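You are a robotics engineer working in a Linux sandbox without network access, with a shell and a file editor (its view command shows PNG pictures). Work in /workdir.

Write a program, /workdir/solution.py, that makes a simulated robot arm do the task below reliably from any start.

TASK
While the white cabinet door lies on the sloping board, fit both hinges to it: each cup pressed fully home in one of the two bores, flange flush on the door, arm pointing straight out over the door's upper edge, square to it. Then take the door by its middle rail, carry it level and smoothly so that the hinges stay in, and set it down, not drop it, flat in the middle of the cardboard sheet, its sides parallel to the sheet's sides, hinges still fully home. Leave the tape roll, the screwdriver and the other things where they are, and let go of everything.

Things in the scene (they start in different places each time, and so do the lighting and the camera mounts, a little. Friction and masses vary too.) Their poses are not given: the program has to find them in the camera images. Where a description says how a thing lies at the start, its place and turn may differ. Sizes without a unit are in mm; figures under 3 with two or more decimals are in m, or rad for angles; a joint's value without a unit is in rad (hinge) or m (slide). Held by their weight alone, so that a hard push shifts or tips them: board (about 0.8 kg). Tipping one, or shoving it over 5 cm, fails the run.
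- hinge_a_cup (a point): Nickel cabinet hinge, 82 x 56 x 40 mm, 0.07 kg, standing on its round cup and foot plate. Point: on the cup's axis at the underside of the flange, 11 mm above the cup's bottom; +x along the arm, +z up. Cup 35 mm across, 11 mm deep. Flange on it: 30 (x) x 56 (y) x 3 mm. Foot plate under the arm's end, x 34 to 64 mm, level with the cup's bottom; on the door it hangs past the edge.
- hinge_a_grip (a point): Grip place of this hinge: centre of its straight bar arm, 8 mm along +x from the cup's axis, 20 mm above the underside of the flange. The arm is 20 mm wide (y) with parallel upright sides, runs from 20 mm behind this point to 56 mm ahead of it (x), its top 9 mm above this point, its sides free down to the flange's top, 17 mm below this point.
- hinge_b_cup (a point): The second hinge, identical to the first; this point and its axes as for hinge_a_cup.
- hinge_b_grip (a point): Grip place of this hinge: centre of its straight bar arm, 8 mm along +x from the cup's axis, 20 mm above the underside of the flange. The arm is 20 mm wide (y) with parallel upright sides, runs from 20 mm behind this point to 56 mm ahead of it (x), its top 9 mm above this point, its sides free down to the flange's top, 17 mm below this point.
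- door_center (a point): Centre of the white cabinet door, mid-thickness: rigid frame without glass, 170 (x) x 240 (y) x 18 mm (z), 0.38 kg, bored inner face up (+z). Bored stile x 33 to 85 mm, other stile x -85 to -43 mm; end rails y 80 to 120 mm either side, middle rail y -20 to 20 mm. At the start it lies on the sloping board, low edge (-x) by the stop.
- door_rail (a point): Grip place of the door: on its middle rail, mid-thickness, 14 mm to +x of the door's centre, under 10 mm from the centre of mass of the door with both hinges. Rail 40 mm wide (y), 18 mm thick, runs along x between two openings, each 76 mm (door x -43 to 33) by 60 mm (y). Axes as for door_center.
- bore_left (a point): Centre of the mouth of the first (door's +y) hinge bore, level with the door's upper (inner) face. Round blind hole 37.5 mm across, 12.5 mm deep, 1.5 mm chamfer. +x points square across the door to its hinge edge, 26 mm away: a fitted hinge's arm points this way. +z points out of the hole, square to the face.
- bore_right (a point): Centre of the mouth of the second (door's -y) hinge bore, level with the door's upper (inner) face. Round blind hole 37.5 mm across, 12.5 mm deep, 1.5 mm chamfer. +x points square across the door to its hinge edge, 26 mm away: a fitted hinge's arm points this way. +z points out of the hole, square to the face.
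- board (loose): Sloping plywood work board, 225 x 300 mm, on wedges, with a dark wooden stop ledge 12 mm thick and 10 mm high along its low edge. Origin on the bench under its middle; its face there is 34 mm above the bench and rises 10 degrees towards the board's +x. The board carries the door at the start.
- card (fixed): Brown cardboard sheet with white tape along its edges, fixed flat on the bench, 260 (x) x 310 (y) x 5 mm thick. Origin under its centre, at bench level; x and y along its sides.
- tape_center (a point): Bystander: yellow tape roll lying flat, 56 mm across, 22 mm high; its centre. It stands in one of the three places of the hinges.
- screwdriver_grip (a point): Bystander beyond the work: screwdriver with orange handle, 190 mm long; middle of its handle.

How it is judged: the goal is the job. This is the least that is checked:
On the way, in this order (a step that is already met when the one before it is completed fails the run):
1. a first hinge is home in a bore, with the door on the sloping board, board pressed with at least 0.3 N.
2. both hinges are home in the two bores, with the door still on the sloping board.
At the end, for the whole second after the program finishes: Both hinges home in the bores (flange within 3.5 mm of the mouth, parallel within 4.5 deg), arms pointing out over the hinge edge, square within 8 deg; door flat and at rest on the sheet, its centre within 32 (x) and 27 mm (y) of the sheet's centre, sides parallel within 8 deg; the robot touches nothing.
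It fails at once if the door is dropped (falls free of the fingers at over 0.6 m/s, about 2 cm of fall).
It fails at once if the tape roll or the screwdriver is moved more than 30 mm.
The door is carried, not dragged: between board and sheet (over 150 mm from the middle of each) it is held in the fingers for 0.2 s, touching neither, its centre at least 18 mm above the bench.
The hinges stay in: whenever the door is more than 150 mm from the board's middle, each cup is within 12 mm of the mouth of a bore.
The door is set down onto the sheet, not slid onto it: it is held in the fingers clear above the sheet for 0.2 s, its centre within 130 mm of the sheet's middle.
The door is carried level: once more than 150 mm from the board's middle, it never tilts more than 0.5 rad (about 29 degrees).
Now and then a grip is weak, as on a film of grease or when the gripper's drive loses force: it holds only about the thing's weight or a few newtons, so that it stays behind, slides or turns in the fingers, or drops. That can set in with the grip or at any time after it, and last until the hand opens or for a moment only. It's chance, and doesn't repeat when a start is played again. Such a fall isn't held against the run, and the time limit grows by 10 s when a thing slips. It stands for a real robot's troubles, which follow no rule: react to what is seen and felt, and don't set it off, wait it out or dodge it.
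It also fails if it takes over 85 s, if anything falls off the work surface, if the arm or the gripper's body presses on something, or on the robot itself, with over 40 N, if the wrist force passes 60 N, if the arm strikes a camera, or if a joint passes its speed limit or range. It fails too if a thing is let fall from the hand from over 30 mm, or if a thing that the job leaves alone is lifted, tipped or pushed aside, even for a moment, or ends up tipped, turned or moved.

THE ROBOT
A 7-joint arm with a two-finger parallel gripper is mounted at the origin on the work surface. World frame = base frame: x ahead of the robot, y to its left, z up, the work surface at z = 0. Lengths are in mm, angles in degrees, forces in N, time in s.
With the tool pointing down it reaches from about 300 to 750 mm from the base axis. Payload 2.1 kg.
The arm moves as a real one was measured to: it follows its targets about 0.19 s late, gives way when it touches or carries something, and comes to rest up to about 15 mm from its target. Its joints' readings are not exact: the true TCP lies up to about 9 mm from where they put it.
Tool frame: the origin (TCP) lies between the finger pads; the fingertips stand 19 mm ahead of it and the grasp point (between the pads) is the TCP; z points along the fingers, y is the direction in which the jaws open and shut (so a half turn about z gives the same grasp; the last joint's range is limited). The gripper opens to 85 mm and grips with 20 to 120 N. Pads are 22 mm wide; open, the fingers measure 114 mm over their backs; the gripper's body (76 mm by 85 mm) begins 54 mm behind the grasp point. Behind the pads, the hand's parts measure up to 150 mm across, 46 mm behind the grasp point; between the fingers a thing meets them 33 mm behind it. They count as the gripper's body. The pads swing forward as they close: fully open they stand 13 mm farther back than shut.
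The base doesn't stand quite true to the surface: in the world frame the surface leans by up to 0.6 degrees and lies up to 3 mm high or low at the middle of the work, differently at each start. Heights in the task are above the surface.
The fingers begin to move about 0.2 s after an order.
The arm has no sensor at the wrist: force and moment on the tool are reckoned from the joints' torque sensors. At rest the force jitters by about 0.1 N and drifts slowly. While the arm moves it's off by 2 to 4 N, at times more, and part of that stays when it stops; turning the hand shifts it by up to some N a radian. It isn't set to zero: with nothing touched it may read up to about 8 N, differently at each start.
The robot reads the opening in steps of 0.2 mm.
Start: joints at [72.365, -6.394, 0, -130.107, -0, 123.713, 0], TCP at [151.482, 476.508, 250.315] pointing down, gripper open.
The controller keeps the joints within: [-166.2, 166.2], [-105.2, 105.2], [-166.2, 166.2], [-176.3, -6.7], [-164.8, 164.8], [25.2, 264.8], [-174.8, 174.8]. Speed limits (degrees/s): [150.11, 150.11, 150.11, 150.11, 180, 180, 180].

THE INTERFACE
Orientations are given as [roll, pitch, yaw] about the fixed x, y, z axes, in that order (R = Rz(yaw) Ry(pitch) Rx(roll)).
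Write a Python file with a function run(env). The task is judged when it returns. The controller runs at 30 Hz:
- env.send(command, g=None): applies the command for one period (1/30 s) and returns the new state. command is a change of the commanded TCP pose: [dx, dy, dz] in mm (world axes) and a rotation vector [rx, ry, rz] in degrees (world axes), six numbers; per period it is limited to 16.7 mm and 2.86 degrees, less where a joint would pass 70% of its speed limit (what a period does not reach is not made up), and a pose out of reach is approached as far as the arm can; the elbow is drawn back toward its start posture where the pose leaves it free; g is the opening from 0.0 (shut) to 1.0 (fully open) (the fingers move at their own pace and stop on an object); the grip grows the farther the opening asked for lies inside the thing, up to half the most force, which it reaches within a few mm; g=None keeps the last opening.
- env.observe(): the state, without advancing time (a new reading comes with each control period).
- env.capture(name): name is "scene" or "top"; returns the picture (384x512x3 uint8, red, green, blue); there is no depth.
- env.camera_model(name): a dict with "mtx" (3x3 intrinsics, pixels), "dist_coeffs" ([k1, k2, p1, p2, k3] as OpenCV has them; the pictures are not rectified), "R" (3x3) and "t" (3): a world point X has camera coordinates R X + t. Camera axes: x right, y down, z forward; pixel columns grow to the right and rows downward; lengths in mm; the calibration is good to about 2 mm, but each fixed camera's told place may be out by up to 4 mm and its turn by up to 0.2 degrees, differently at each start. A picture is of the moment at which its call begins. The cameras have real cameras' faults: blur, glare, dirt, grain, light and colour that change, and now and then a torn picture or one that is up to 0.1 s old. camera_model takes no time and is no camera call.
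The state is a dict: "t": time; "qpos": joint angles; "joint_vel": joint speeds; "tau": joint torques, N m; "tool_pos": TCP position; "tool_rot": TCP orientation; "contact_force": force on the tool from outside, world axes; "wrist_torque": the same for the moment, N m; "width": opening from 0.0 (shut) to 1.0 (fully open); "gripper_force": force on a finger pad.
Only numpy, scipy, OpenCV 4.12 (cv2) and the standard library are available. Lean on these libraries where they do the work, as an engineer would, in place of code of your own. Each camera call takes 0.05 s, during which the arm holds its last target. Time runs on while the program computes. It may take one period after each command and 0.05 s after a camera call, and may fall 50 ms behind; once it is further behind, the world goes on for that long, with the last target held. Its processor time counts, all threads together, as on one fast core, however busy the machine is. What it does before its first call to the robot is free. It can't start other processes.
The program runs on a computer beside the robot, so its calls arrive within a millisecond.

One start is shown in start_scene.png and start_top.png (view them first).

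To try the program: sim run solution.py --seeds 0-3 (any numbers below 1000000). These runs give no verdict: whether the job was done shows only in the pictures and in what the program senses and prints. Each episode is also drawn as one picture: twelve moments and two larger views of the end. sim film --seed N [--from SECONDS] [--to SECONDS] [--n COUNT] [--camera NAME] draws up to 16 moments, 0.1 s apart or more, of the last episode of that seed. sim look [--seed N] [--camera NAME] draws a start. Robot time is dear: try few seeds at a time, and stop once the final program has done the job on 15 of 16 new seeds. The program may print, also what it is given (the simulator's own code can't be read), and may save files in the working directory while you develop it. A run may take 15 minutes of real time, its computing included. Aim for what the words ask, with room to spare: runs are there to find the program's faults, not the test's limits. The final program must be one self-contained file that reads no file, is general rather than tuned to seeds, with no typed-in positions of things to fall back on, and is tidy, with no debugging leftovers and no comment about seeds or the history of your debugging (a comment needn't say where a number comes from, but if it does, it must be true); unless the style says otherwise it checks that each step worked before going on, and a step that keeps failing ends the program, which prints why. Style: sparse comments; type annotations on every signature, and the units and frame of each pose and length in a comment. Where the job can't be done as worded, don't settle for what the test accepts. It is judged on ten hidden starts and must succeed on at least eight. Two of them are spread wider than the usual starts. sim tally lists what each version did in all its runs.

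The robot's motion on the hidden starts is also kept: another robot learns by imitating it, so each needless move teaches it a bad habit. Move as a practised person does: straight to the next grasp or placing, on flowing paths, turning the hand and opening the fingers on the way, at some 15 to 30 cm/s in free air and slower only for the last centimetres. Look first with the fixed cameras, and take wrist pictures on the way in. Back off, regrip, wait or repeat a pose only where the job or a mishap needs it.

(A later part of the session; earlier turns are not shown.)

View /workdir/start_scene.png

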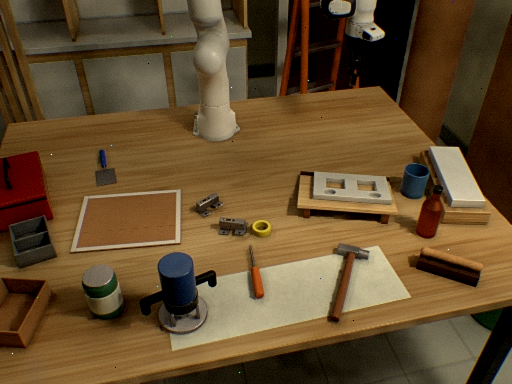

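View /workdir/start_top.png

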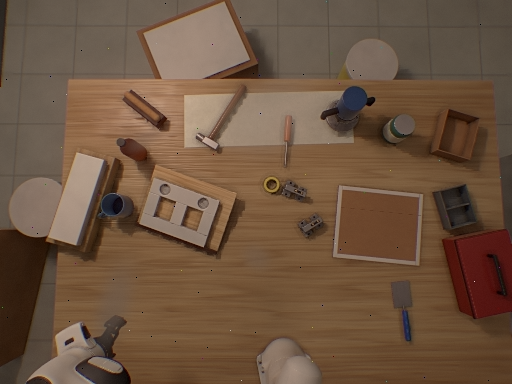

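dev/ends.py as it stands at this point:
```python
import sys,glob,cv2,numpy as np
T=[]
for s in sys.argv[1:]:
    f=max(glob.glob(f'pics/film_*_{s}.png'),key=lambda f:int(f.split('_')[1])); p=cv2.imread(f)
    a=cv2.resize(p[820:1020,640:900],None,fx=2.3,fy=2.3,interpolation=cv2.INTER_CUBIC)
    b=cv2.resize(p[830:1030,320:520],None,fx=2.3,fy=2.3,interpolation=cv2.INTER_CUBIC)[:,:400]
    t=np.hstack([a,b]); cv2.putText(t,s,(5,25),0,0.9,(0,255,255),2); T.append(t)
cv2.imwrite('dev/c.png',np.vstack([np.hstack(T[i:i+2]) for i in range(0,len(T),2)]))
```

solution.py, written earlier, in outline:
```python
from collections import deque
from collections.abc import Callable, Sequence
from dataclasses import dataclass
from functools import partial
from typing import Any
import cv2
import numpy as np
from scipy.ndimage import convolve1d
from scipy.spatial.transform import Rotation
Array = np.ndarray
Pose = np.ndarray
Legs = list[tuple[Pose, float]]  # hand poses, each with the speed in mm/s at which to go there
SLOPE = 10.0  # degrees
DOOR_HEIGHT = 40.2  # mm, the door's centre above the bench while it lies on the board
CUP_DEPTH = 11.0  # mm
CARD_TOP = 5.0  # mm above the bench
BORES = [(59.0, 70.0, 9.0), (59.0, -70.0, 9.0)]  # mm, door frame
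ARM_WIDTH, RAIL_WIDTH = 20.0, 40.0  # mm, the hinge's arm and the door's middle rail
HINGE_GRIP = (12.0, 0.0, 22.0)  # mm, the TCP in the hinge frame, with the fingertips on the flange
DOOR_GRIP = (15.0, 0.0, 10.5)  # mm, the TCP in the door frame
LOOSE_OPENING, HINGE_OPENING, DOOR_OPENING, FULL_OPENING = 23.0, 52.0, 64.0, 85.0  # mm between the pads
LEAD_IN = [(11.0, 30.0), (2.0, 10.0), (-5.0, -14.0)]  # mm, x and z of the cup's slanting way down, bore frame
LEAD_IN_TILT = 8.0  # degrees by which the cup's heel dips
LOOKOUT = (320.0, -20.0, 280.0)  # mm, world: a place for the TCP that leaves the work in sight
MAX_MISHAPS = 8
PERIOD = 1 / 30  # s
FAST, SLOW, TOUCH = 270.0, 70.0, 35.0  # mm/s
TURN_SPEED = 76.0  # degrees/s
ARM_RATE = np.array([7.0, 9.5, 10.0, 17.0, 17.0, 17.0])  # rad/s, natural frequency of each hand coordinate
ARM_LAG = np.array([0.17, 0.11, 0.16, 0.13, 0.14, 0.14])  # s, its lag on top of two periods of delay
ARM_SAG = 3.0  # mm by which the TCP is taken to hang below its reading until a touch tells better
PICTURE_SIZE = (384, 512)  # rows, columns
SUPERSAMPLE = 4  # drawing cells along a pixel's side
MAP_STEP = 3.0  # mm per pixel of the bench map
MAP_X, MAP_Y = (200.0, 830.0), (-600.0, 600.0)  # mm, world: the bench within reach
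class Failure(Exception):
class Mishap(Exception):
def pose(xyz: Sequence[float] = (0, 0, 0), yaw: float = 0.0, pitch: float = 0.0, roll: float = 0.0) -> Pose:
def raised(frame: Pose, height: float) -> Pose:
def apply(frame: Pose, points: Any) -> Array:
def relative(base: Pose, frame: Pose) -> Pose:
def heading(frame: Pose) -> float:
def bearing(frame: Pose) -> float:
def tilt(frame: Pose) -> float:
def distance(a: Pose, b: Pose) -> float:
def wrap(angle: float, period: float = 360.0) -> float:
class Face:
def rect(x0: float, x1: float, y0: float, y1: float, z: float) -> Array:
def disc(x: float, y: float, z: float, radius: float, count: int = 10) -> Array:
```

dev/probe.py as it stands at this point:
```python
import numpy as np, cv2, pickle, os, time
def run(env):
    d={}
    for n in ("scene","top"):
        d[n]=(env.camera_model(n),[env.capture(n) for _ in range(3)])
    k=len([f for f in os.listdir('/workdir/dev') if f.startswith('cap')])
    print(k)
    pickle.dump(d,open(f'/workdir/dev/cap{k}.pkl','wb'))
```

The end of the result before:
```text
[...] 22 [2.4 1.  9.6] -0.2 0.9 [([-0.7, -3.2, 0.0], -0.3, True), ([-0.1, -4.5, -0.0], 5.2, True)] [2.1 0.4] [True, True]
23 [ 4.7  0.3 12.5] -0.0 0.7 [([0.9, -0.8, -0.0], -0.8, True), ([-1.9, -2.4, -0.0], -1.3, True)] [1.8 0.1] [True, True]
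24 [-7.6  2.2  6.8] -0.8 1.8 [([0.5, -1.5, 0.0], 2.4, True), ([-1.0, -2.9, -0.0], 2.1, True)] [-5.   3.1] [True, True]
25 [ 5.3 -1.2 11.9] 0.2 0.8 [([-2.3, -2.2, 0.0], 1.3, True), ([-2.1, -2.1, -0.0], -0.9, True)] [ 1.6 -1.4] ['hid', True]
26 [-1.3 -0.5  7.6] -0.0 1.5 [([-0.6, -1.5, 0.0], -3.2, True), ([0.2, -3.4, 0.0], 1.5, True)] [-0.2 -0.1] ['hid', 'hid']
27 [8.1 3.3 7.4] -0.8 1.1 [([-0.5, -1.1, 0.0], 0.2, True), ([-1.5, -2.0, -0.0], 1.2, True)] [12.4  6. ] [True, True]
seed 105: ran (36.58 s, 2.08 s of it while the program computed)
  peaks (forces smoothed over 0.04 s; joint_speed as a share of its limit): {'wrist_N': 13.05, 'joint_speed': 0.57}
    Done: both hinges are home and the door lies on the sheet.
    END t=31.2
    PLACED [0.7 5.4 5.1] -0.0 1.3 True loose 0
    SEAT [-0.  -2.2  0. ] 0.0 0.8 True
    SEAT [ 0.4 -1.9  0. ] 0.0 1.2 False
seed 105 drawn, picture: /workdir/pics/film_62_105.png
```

```bash
cd /workdir && awk 'length>120{print FNR": "length}' solution.py; sim run solution.py --seeds 200-203 | grep -v drawn; python dev/ends.py 200 201 202 203; sim tally | tail -2
```

View /workdir/dev/c.png

```text
seed 200: ran (32.77 s, 0.74 s of it while the program computed)
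  peaks (forces smoothed over 0.04 s; joint_speed as a share of its limit): {'wrist_N': 9.31, 'joint_speed': 0.53}
  printed:
    Done: both hinges are home and the door lies on the sheet.
seed 201: ran (32.21 s, 0.81 s of it while the program computed)
  peaks (forces smoothed over 0.04 s; joint_speed as a share of its limit): {'wrist_N': 12.37, 'joint_speed': 0.63}
  printed:
    6.3 s: the hinge slips: gripping it anew
    Done: both hinges are home and the door lies on the sheet.
seed 202: ran (29.58 s, 0.75 s of it while the program computed)
  peaks (forces smoothed over 0.04 s; joint_speed as a share of its limit): {'wrist_N': 15.33, 'joint_speed': 0.62}
  printed:
    Done: both hinges are home and the door lies on the sheet.
seed 203: ran (34.47 s, 0.77 s of it while the program computed)
  peaks (forces smoothed over 0.04 s; joint_speed as a share of its limit): {'wrist_N': 11.06, 'joint_speed': 0.62}
  printed:
    Done: both hinges are home and the door lies on the sheet.
4 run
version 22, dev/trial.py: 1 runs, on seeds 105; peak wrist force 13 N, highest fall 0 mm, largest shift of a thing to be left alone 0 mm
version 23, solution.py as it stands: 4 runs, on seeds 200-203; peak wrist force 15 N, highest fall 0 mm, largest shift of a thing to be left alone 0 mm
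```

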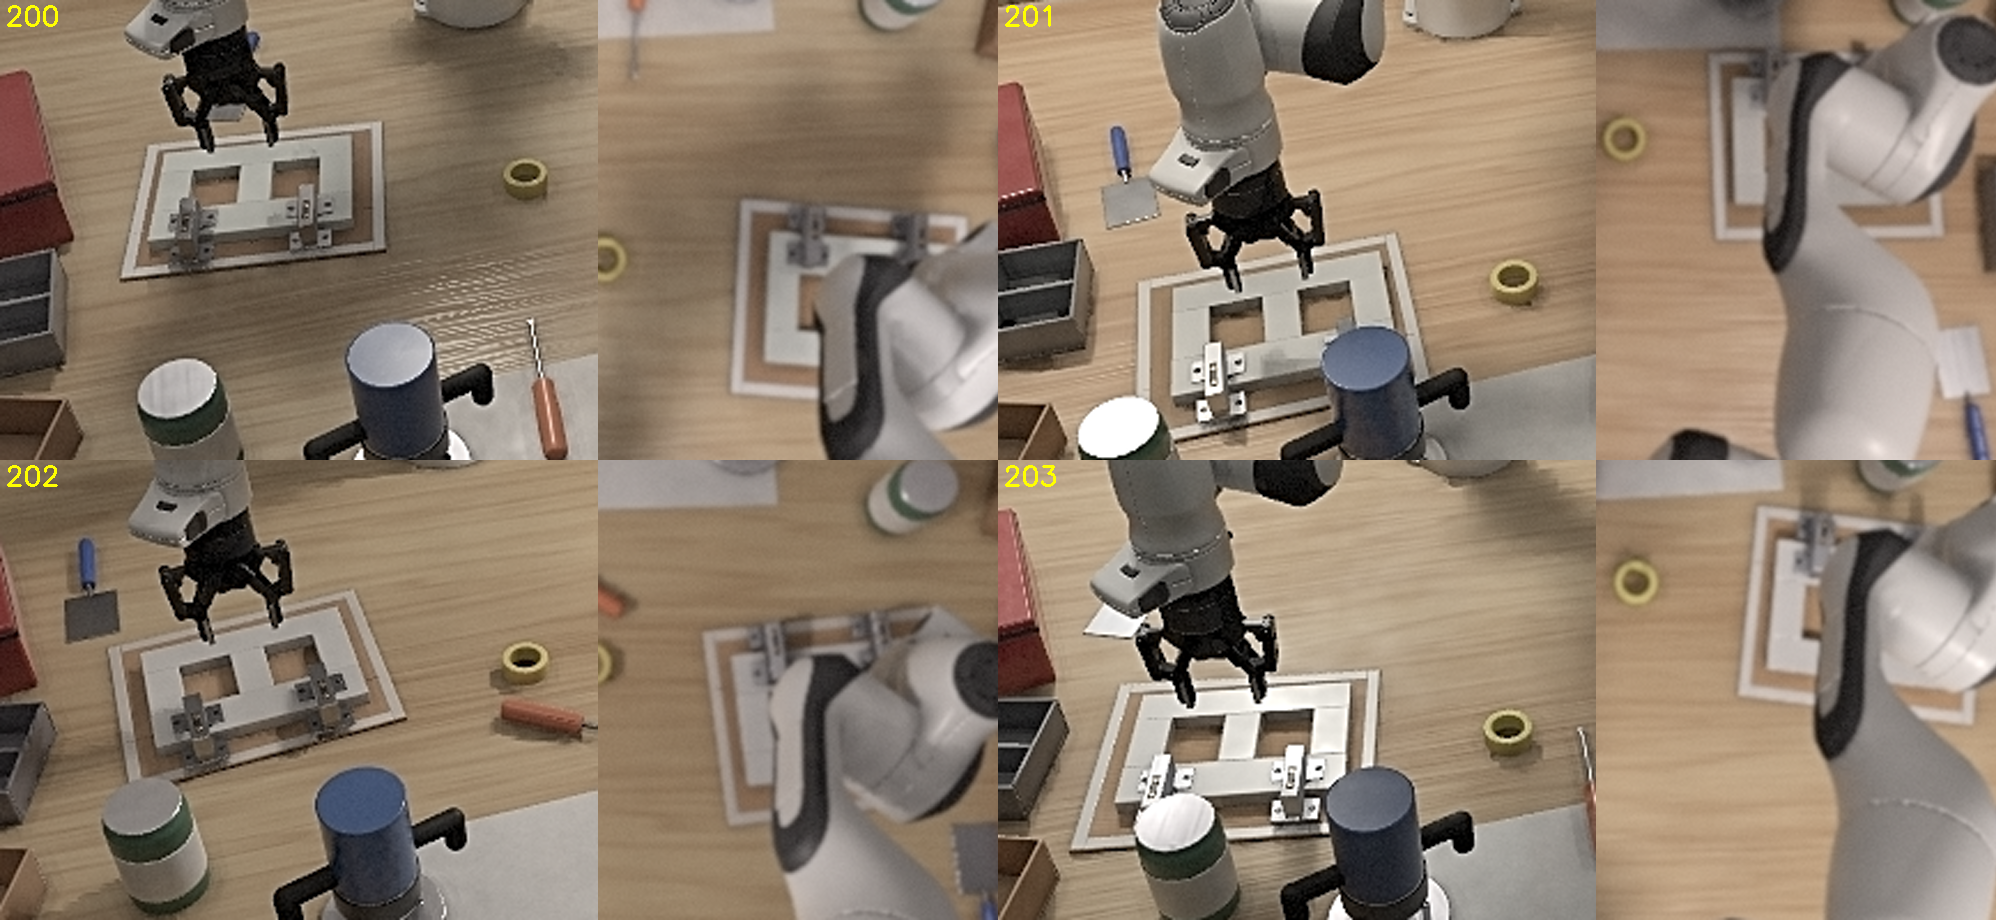

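```bash
cd /workdir && sim run solution.py --seeds 204-207 | grep -v drawn; python dev/ends.py 204 205 206 207; sim tally | tail -1
```

View /workdir/dev/c.png

```text
seed 204: ran (33.09 s, 0.92 s of it while the program computed)
  peaks (forces smoothed over 0.04 s; joint_speed as a share of its limit): {'wrist_N': 12.01, 'joint_speed': 0.48}
  printed:
    Done: both hinges are home and the door lies on the sheet.
seed 205: ran (30.32 s, 0.72 s of it while the program computed)
  peaks (forces smoothed over 0.04 s; joint_speed as a share of its limit): {'wrist_N': 11.16, 'joint_speed': 0.31}
  printed:
    Done: both hinges are home and the door lies on the sheet.
seed 206: ran (32.33 s, 0.83 s of it while the program computed)
  peaks (forces smoothed over 0.04 s; joint_speed as a share of its limit): {'wrist_N': 11.76, 'joint_speed': 0.25}
  printed:
    Done: both hinges are home and the door lies on the sheet.
seed 207: ran (32.67 s, 0.8 s of it while the program computed)
  peaks (forces smoothed over 0.04 s; joint_speed as a share of its limit): {'wrist_N': 12.44, 'joint_speed': 0.53}
  printed:
    Done: both hinges are home and the door lies on the sheet.
4 run
version 23, solution.py as it stands: 8 runs, on seeds 200-207; peak wrist force 15 N, highest fall 0 mm, largest shift of a thing to be left alone 0 mm
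```

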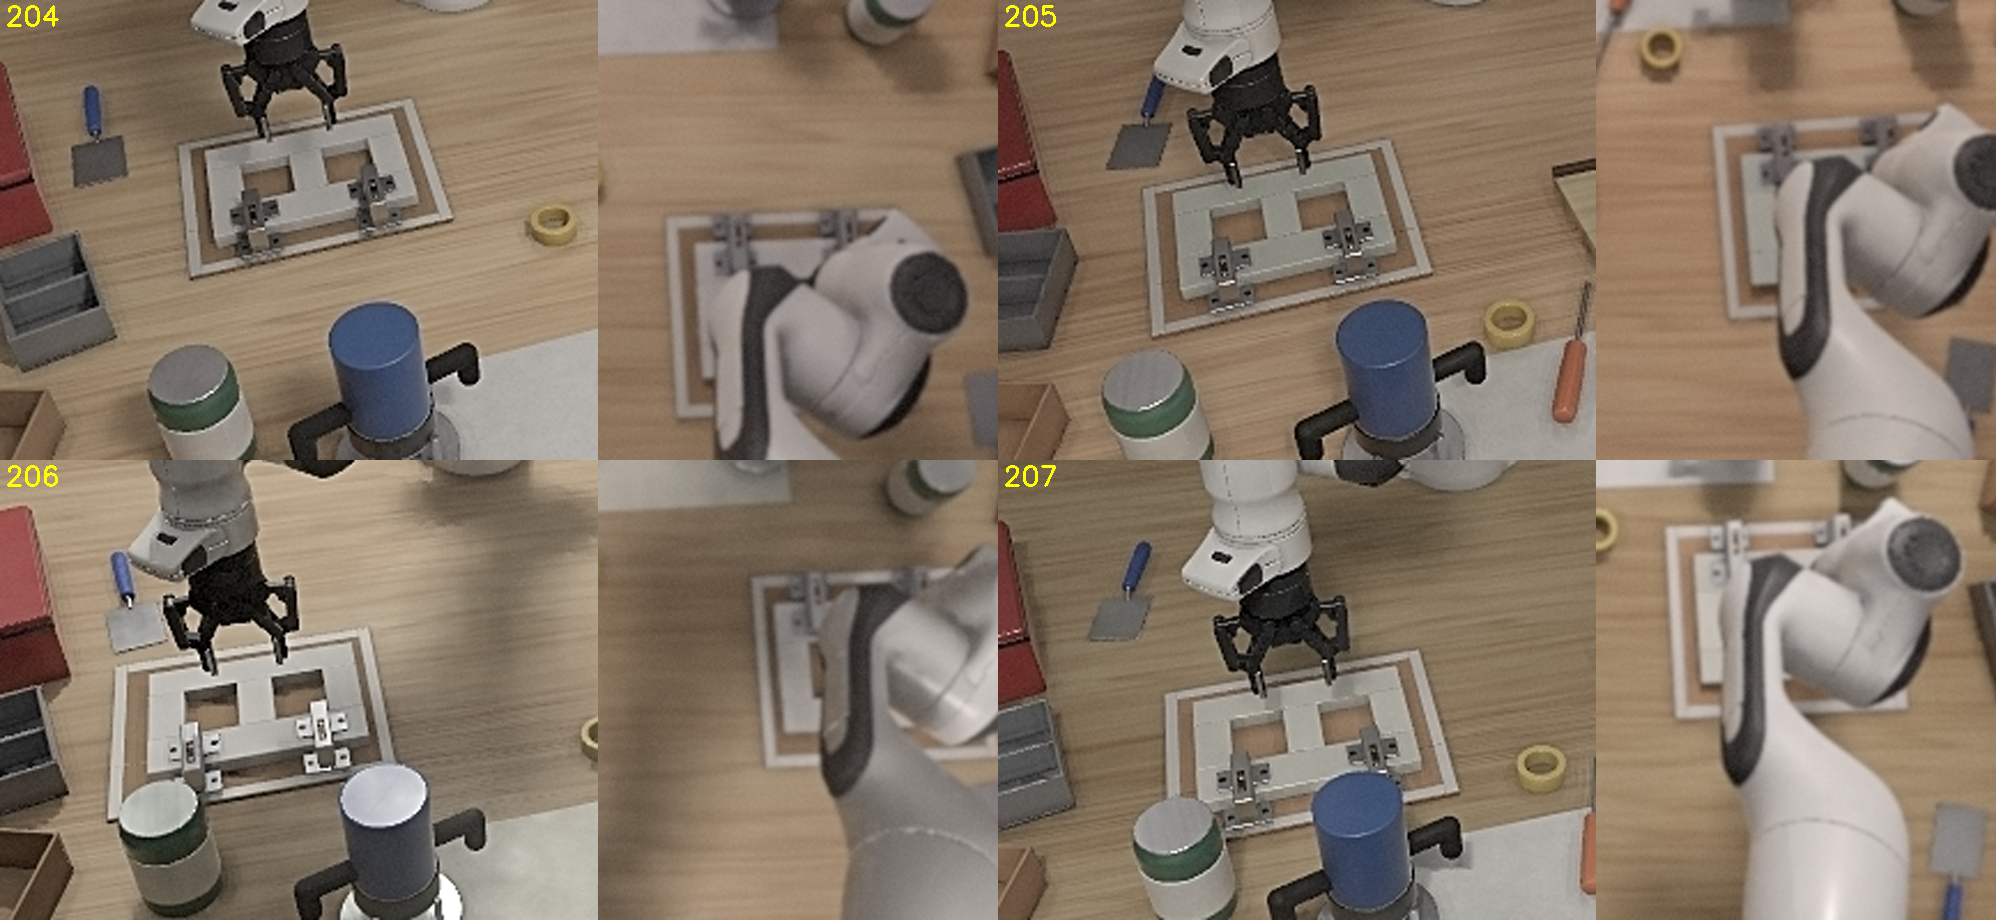

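```bash
cd /workdir && sim run solution.py --seeds 208-211 | grep -v drawn; python dev/ends.py 208 209 210 211; sim tally | tail -1
```

View /workdir/dev/c.png

```text
seed 208: ran (2.33 s, 0.72 s of it while the program computed)
  peaks (forces smoothed over 0.04 s; joint_speed as a share of its limit): {'wrist_N': 0.04, 'joint_speed': 0.0}
  printed:
    Stopped: the two hinges were not found
seed 209: ran (30.77 s, 0.83 s of it while the program computed)
  peaks (forces smoothed over 0.04 s; joint_speed as a share of its limit): {'wrist_N': 10.24, 'joint_speed': 0.31}
  printed:
    Done: both hinges are home and the door lies on the sheet.
seed 210: ran (30.9 s, 0.77 s of it while the program computed)
  peaks (forces smoothed over 0.04 s; joint_speed as a share of its limit): {'wrist_N': 10.73, 'joint_speed': 0.25}
  printed:
    Done: both hinges are home and the door lies on the sheet.
seed 211: ran (32.7 s, 0.83 s of it while the program computed)
  peaks (forces smoothed over 0.04 s; joint_speed as a share of its limit): {'wrist_N': 10.56, 'joint_speed': 0.57}
  printed:
    Done: both hinges are home and the door lies on the sheet.
4 run
version 23, solution.py as it stands: 12 runs, on seeds 200-211; peak wrist force 15 N, highest fall 0 mm, largest shift of a thing to be left alone 0 mm
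Traceback (most recent call last):
  File "/workdir/dev/ends.py", line 4, in <module>
    f=max(glob.glob(f'pics/film_*_{s}.png'),key=lambda f:int(f.split('_')[1])); p=cv2.imread(f)
ValueError: max() iterable argument is empty
```

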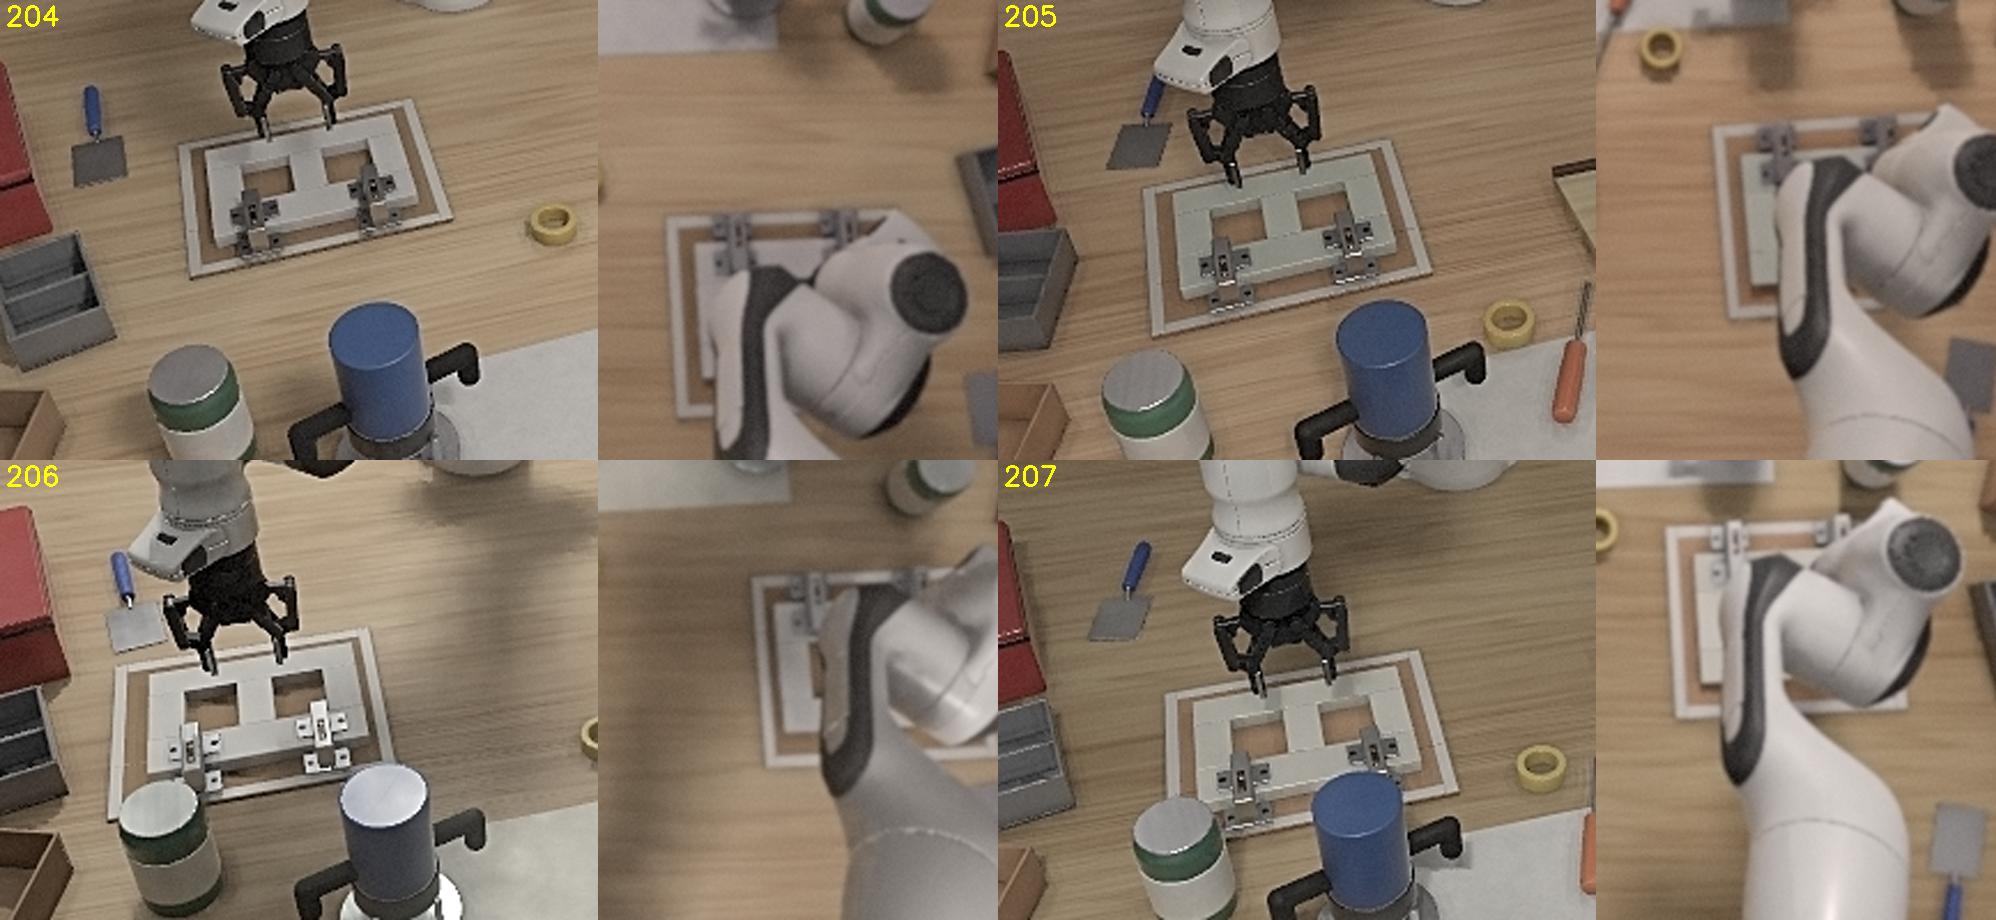

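```bash
cd /workdir && cat > dev/grab.py <<'EOF'
import pickle,glob
def run(env):
    d={n:(env.camera_model(n),[env.capture(n) for _ in range(3)]) for n in ('top','scene')}
    pickle.dump(d,open('/workdir/dev/grab.pkl','wb'))
EOF
sim run dev/grab.py --seeds 208 | head -1; mv dev/grab.pkl dev/cap208.pkl
cat > dev/t5.py <<'EOF'
import sys,pickle,time; sys.path.insert(0,'.')
from solution import *
np.set_printoptions(suppress=True)
class Env:
    def __init__(s,k): s.d=pickle.load(open(f'dev/cap{k}.pkl','rb')); s.i=0
    def camera_model(s,n): return s.d[n][0]
    def capture(s,n): s.i+=1; return s.d[n][1][s.i%3]
e=Eyes(Env(sys.argv[1])); e.door_on_board(); g=greyness_map(e.top,e.overhead,14)
for start in search(g, HINGE_OUTLINE, np.arange(0, 180, 12), 12):
    patch = Patch(e.top, e.overhead, HINGE, standing(start))
    ways = [fit([patch], standing, start + (0, 0, turn), (1.2, 1.2, 2.5), 4) for turn in (0, 180)]
    w,b=sorted(ways,key=lambda f:f.score); print(start,b.params.round(),round(b.score,2),round(b.score-w.score,2),round(b.brightness['slot']/b.brightness['top'],2))
G=cv2.normalize(g[::-1,::-1],None,0,255,cv2.NORM_MINMAX).astype('u1'); G=cv2.resize(np.dstack([G]*3),(1024,540))
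cv2.imwrite('dev/a.png',np.vstack([np.hstack([cv2.resize(e.overhead[90:282,128:384],(1024,768),interpolation=cv2.INTER_CUBIC),cv2.resize(e.backdrop[130:322,128:384],(1024,768),interpolation=cv2.INTER_CUBIC)])[...,::-1].clip(0,255).astype('u1'),np.hstack([G,G*0])]))
EOF
python dev/t5.py 208
```

View /workdir/dev/a.png

```text
seed 208: ran (1.6 s)
[ 518. -150.   84.] [ 522. -149.   82.] 4.04 1.24 0.55
[494. 597.   0.] [495. 601.  -2.] 3.67 0.12 1.15
[545.  90.  12.] [546.  93.  14.] 2.51 0.09 0.49
[419. 291. 168.] [418. 294. 348.] 2.85 0.36 1.0
[506. 240.  72.] [506. 242. 250.] 3.05 0.39 0.8
[ 779. -600.    0.] [ 777. -606.  -13.] 2.25 0.18 0.98
[338. 138.  72.] [334. 137.  77.] 2.82 0.38 0.98
[443.  90.  72.] [443.  91.  64.] 3.18 0.29 0.84
[ 827. -432.    0.] [ 833. -432.    2.] 2.95 0.32 0.54
[764. 306.  84.] [767. 309. 269.] 4.31 0.29 1.01
[ 200. -438.   96.] [ 200. -436.   90.] 2.05 0.21 1.14
[ 779. -216.   96.] [ 779. -214.   90.] 4.09 0.08 1.04
```

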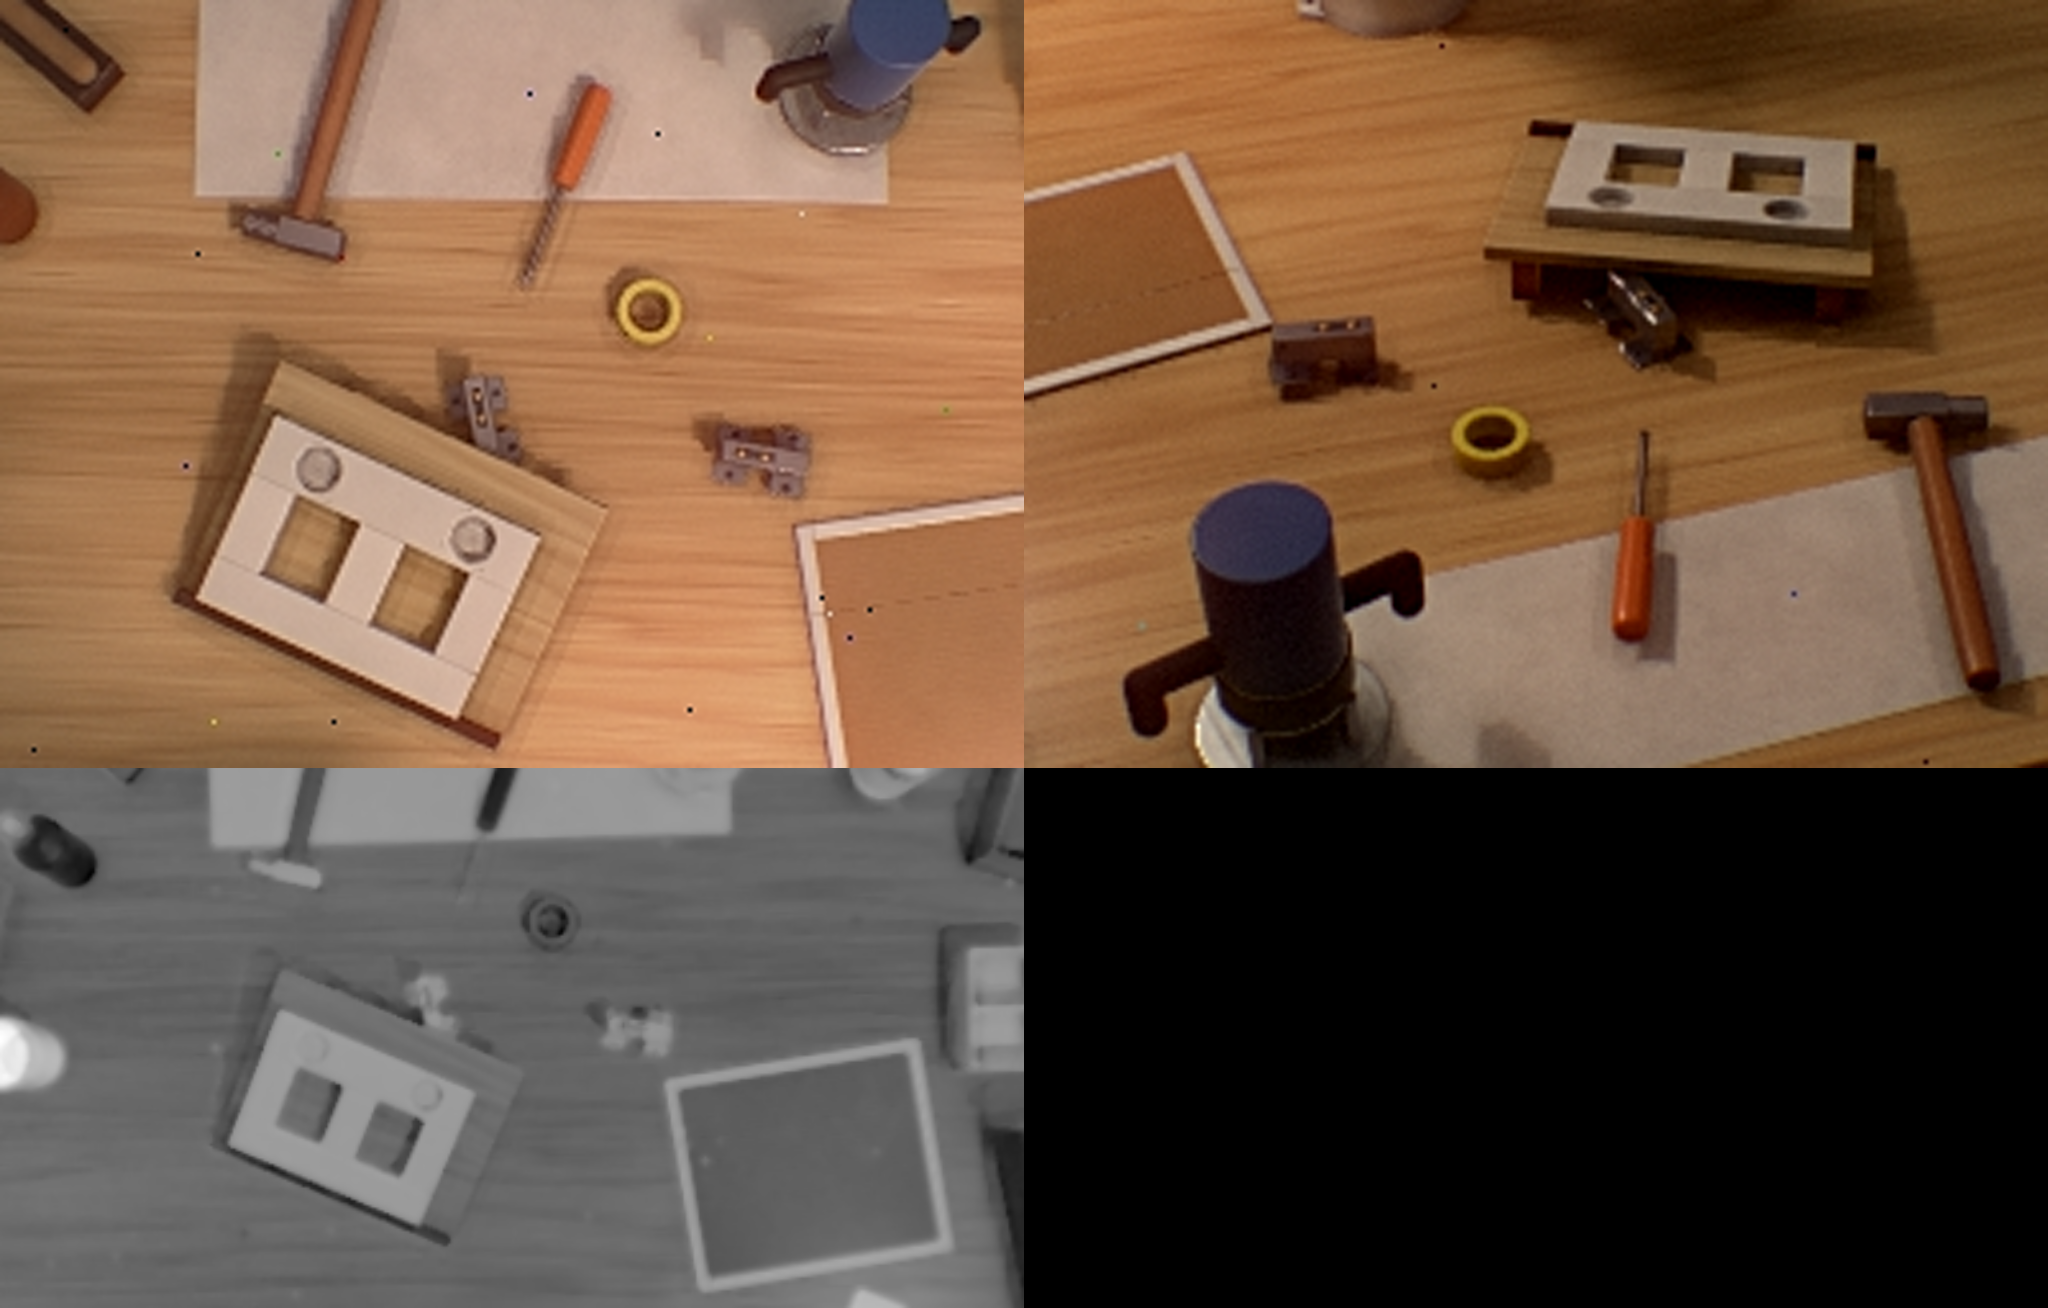

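```bash
cd /workdir && for s in $(seq 300 339); do sim run dev/grab.py --seeds $s >/dev/null; mv dev/grab.pkl dev/cap$s.pkl; done
cat > dev/t6.py <<'EOF'
import sys,pickle,time,glob; sys.path.insert(0,'.')
from solution import *
np.set_printoptions(suppress=True,linewidth=200)
class Env:
    def __init__(s,k):
        s.i=0
        if k[0]=='r':
            log,pics,looks,cm=pickle.load(open(f'dev/runs/{k[1:]}.pkl','rb')); s.d={'top':(cm['top'],[p[2] for p in pics[:3]]),'scene':(cm['scene'],[p[2] for p in pics[3:6]])}
        else: s.d=pickle.load(open(f'dev/cap{k}.pkl','rb'))
    def camera_model(s,n): return s.d[n][0]
    def capture(s,n): s.i+=1; return s.d[n][1][s.i%3]
ALL=[str(k) for k in [*range(20),208,*range(300,340)]]+[f'r{k}' for k in [*range(20,28),105]]
if __name__=='__main__':
  for k in sys.argv[1:] or ALL:
    e=Eyes(Env(k))
    try: D=e.door_on_board(); C=e.card(); e.find_blockers(C); H=e.hinges_on_bench()
    except Failure as f: print(k,f); continue
    F=pose(D[:3,3]*(1,1,0),heading(D))
    def gap(h):
        p=apply(relative(F,h),HINGE.points)[:,:2]; return np.linalg.norm(np.maximum(np.abs(p-(16,0))-(111,150),0),axis=1).min().round()
    print(k,D[:2,3].round(),round(heading(D)),C[:2,3].round(),round(heading(C)),[(h[:2,3].round().tolist(),float(gap(h))) for h in H],'' if len(H)==2 else '<<<<<')
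  print(e.top.centre,e.scene.centre)
EOF
python dev/t6.py
```

```text
0 [493. 203.] -3 [ 613. -366.] -11 [([628.0, -164.0], 146.0), ([569.0, -166.0], 186.0)] 
1 [476. 235.] -14 [ 444. -367.] 1 [([587.0, -101.0], 134.0), ([674.0, 19.0], 91.0)] 
2 [474. 289.] -6 [ 413. -345.] -8 [([686.0, -21.0], 155.0), ([580.0, 30.0], 38.0)] 
3 [436. 270.] -6 [ 555. -334.] 0 [([533.0, -76.0], 153.0), ([454.0, 79.0], 20.0)] 
4 [408. 222.] 12 [ 559. -377.] 2 [([526.0, -97.0], 121.0), ([572.0, 3.0], 81.0)] 
5 [541. 339.] 19 [ 379. -366.] 10 [([471.0, 94.0], 51.0), ([520.0, -139.0], 250.0)] 
6 [464. 184.] -17 [ 584. -374.] 8 [([531.0, -124.0], 62.0), ([620.0, -162.0], 117.0)] 
7 [448. 207.] 3 [ 493. -376.] -5 [([679.0, 28.0], 71.0), ([457.0, -159.0], 150.0)] 
8 [445. 282.] -3 [ 505. -276.] 3 [([562.0, 66.0], 31.0), ([710.0, -73.0], 179.0)] 
9 [422. 263.] 6 [ 623. -288.] -6 [([448.0, -151.0], 196.0), ([459.0, -2.0], 52.0)] 
10 [505. 270.] 5 [ 448. -328.] -4 [([523.0, 59.0], 30.0), ([435.0, -60.0], 151.0)] 
11 [422. 272.] 18 [ 466. -230.] -8 [([644.0, -44.0], 153.0), ([459.0, 64.0], 35.0)] 
12 [399. 208.] -30 [ 429. -277.] 1 [([628.0, 16.0], 103.0), ([518.0, -20.0], 60.0)] 
13 [529. 260.] -12 [ 605. -255.] 4 [([440.0, -47.0], 101.0), ([640.0, -21.0], 81.0)] 
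14 [410. 258.] -15 [ 387. -312.] -6 [([456.0, -66.0], 119.0), ([639.0, -122.0], 182.0)] 
15 [479. 347.] 17 [ 508. -360.] 8 [([532.0, -36.0], 203.0), ([495.0, -126.0], 274.0)] 
16 [523. 229.] -6 [ 571. -311.] -4 [([464.0, -55.0], 71.0), ([677.0, -35.0], 56.0)] 
17 [465. 253.] 1 [ 496. -370.] 2 [([463.0, -157.0], 192.0), ([463.0, 24.0], 61.0)] 
18 [532. 311.] -5 [ 458. -335.] 5 [([478.0, -119.0], 218.0), ([453.0, 29.0], 70.0)] 
19 [531. 256.] -7 [ 454. -319.] -4 [([437.0, 30.0], 55.0), ([614.0, -58.0], 86.0)] 
208 [422. 184.] -23 [ 365. -351.] 9 [([519.0, -174.0], 106.0)] <<<<<
300 [468. 203.] -25 [ 472. -373.] -1 [([538.0, -162.0], 109.0), ([584.0, 52.0], 11.0)] 
301 [385. 264.] 22 [ 605. -313.] 3 [([563.0, -57.0], 147.0), ([458.0, -120.0], 204.0)] 
302 [431. 275.] 10 [ 477. -328.] 11 [([553.0, -11.0], 125.0), ([684.0, -120.0], 228.0)] 
303 [459. 204.] -21 [ 444. -379.] -7 [([439.0, -172.0], 166.0), ([519.0, -66.0], 53.0)] 
304 [380. 239.] 10 [ 423. -312.] -1 [([550.0, -44.0], 91.0), ([441.0, -57.0], 127.0)] 
305 [379. 220.] 2 [ 606. -297.] 9 [([448.0, -46.0], 90.0), ([593.0, 68.0], 53.0)] 
306 [517. 290.] -24 [ 415. -227.] 2 [([607.0, 15.0], 64.0), ([450.0, -2.0], 105.0)] 
307 [512. 269.] -4 [ 413. -327.] 9 [([646.0, 25.0], 71.0), ([529.0, 38.0], 52.0)] 
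308 [384. 337.] 5 [ 406. -226.] 7 [([634.0, 48.0], 129.0), ([458.0, 55.0], 107.0)] 
309 [594. 285.] 25 [ 522. -318.] 2 [([588.0, 32.0], 53.0), ([455.0, 55.0], 64.0)] 
310 [413. 208.] -10 [ 394. -321.] 0 [([665.0, 71.0], 92.0), ([601.0, -40.0], 86.0)] 
311 [467. 302.] 22 [ 612. -380.] 5 [([581.0, 31.0], 112.0), ([662.0, -109.0], 273.0)] 
312 [444. 177.] -4 [ 412. -363.] -4 [([639.0, -149.0], 156.0), ([612.0, 12.0], 21.0)] 
313 [533. 314.] 18 [ 537. -244.] -6 [([548.0, 29.0], 58.0), ([451.0, 19.0], 99.0)] 
314 [487. 256.] 5 [ 591. -348.] -10 [([500.0, 13.0], 63.0), ([473.0, -68.0], 147.0)] 
315 [513. 377.] 25 [ 579. -282.] 7 [([448.0, -61.0], 197.0), ([468.0, 78.0], 94.0)] 
316 [421. 242.] 23 [ 391. -293.] 10 [([467.0, -42.0], 82.0), ([555.0, -61.0], 151.0)] 
317 [543. 235.] 15 [ 563. -336.] -10 [([637.0, -81.0], 162.0), ([612.0, 15.0], 49.0)] 
318 [458. 279.] 14 [ 615. -350.] 4 [([517.0, 14.0], 78.0), ([444.0, -55.0], 140.0)] 
319 [379. 343.] 2 [ 601. -316.] 9 [([439.0, 52.0], 111.0), ([608.0, 89.0], 115.0)] 
320 [436. 348.] 9 [ 542. -311.] 7 [([488.0, -76.0], 210.0), ([466.0, 80.0], 91.0)] 
321 [385. 410.] 22 [ 560. -228.] -3 [([552.0, -18.0], 274.0), ([614.0, 92.0], 163.0)] 
322 [522. 303.] -15 [ 580. -338.] 11 [([463.0, -156.0], 241.0), ([676.0, 62.0], 66.0)] 
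323 [454. 355.] 35 [ 543. -388.] -9 [([550.0, -43.0], 206.0), ([482.0, 60.0], 88.0)] 
324 [510. 344.] 14 [ 468. -237.] 2 [([530.0, 79.0], 48.0), ([697.0, -56.0], 259.0)] 
325 [411. 322.] -17 [ 500. -214.] -1 [([670.0, -16.0], 219.0), ([533.0, 129.0], 24.0)] 
326 [482. 324.] 1 [ 600. -358.] -5 [([624.0, -62.0], 198.0), ([432.0, -118.0], 262.0)] 
327 [562. 234.] -15 [ 542. -326.] -11 [([464.0, -50.0], 82.0), ([680.0, -64.0], 95.0)] 
328 [390. 182.] 0 [ 532. -276.] -6 [([600.0, -23.0], 61.0), ([444.0, -70.0], 34.0)] 
329 [548. 308.] 3 [ 410. -285.] 0 [([634.0, -77.0], 173.0), ([440.0, 74.0], 51.0)] 
330 [436. 345.] 1 [ 559. -381.] -11 [([592.0, 22.0], 146.0), ([694.0, 19.0], 175.0)] 
331 [422. 300.] 0 [ 374. -284.] -8 [([604.0, 33.0], 98.0), ([596.0, -79.0], 217.0)] 
332 [372. 374.] 3 [ 412. -367.] -8 [([524.0, -160.0], 323.0), ([466.0, 25.0], 171.0)] 
333 [434. 299.] 37 [ 620. -222.] 8 [([530.0, 87.0], 56.0), ([453.0, 47.0], 36.0)] 
334 [429. 338.] 17 [ 451. -345.] 3 [([510.0, 17.0], 115.0), ([602.0, -26.0], 226.0)] 
335 [584. 161.] -9 [ 570. -397.] -1 [([439.0, -175.0], 139.0), ([572.0, -71.0], 20.0)] 
336 [442. 314.] 13 [ 437. -183.] 5 [([684.0, -152.0], 289.0), ([575.0, 30.0], 125.0)] 
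337 [512. 358.] 27 [ 648. -260.] 10 [([461.0, 65.0], 91.0), ([437.0, -106.0], 274.0)] 
338 [386. 266.] -7 [ 473. -186.] 10 [([626.0, 42.0], 86.0), ([462.0, 60.0], 14.0)] 
339 [457. 348.] 6 [ 592. -342.] -4 [([477.0, 46.0], 86.0), ([674.0, 84.0], 121.0)] 
r20 [486. 207.] 22 [ 509. -389.] -5 [([514.0, -39.0], 20.0), ([601.0, -191.0], 193.0)] 
r21 [403. 215.] -17 [ 414. -361.] 4 [([576.0, 61.0], 60.0), ([610.0, -108.0], 163.0)] 
r22 [410. 298.] 9 [ 497. -385.] -10 [([431.0, -43.0], 138.0), ([601.0, -162.0], 305.0)] 
r23 [545. 314.] -29 [ 375. -314.] 2 [([513.0, 51.0], 64.0), ([701.0, 73.0], 59.0)] 
r24 [410. 331.] 4 [ 449. -309.] -2 [([672.0, -61.0], 260.0), ([425.0, 49.0], 103.0)] 
r25 [488. 152.] -2 [ 569. -310.] 10 [([493.0, -62.0], 33.0), ([672.0, 62.0], 30.0)] 
r26 [484. 329.] -9 [ 581. -329.] -4 [([464.0, -54.0], 165.0), ([595.0, -2.0], 135.0)] 
r27 [411. 256.] 16 [ 460. -319.] -1 [([596.0, 105.0], 19.0), ([488.0, -30.0], 122.0)] 
r105 [575. 240.] 4 [ 618. -364.] 5 [([450.0, -18.0], 45.0), ([446.0, -138.0], 202.0)] 
[ 423.65002992   72.2343289  1197.91862867] [1638.79471444 -206.34867951  995.23724305]
```

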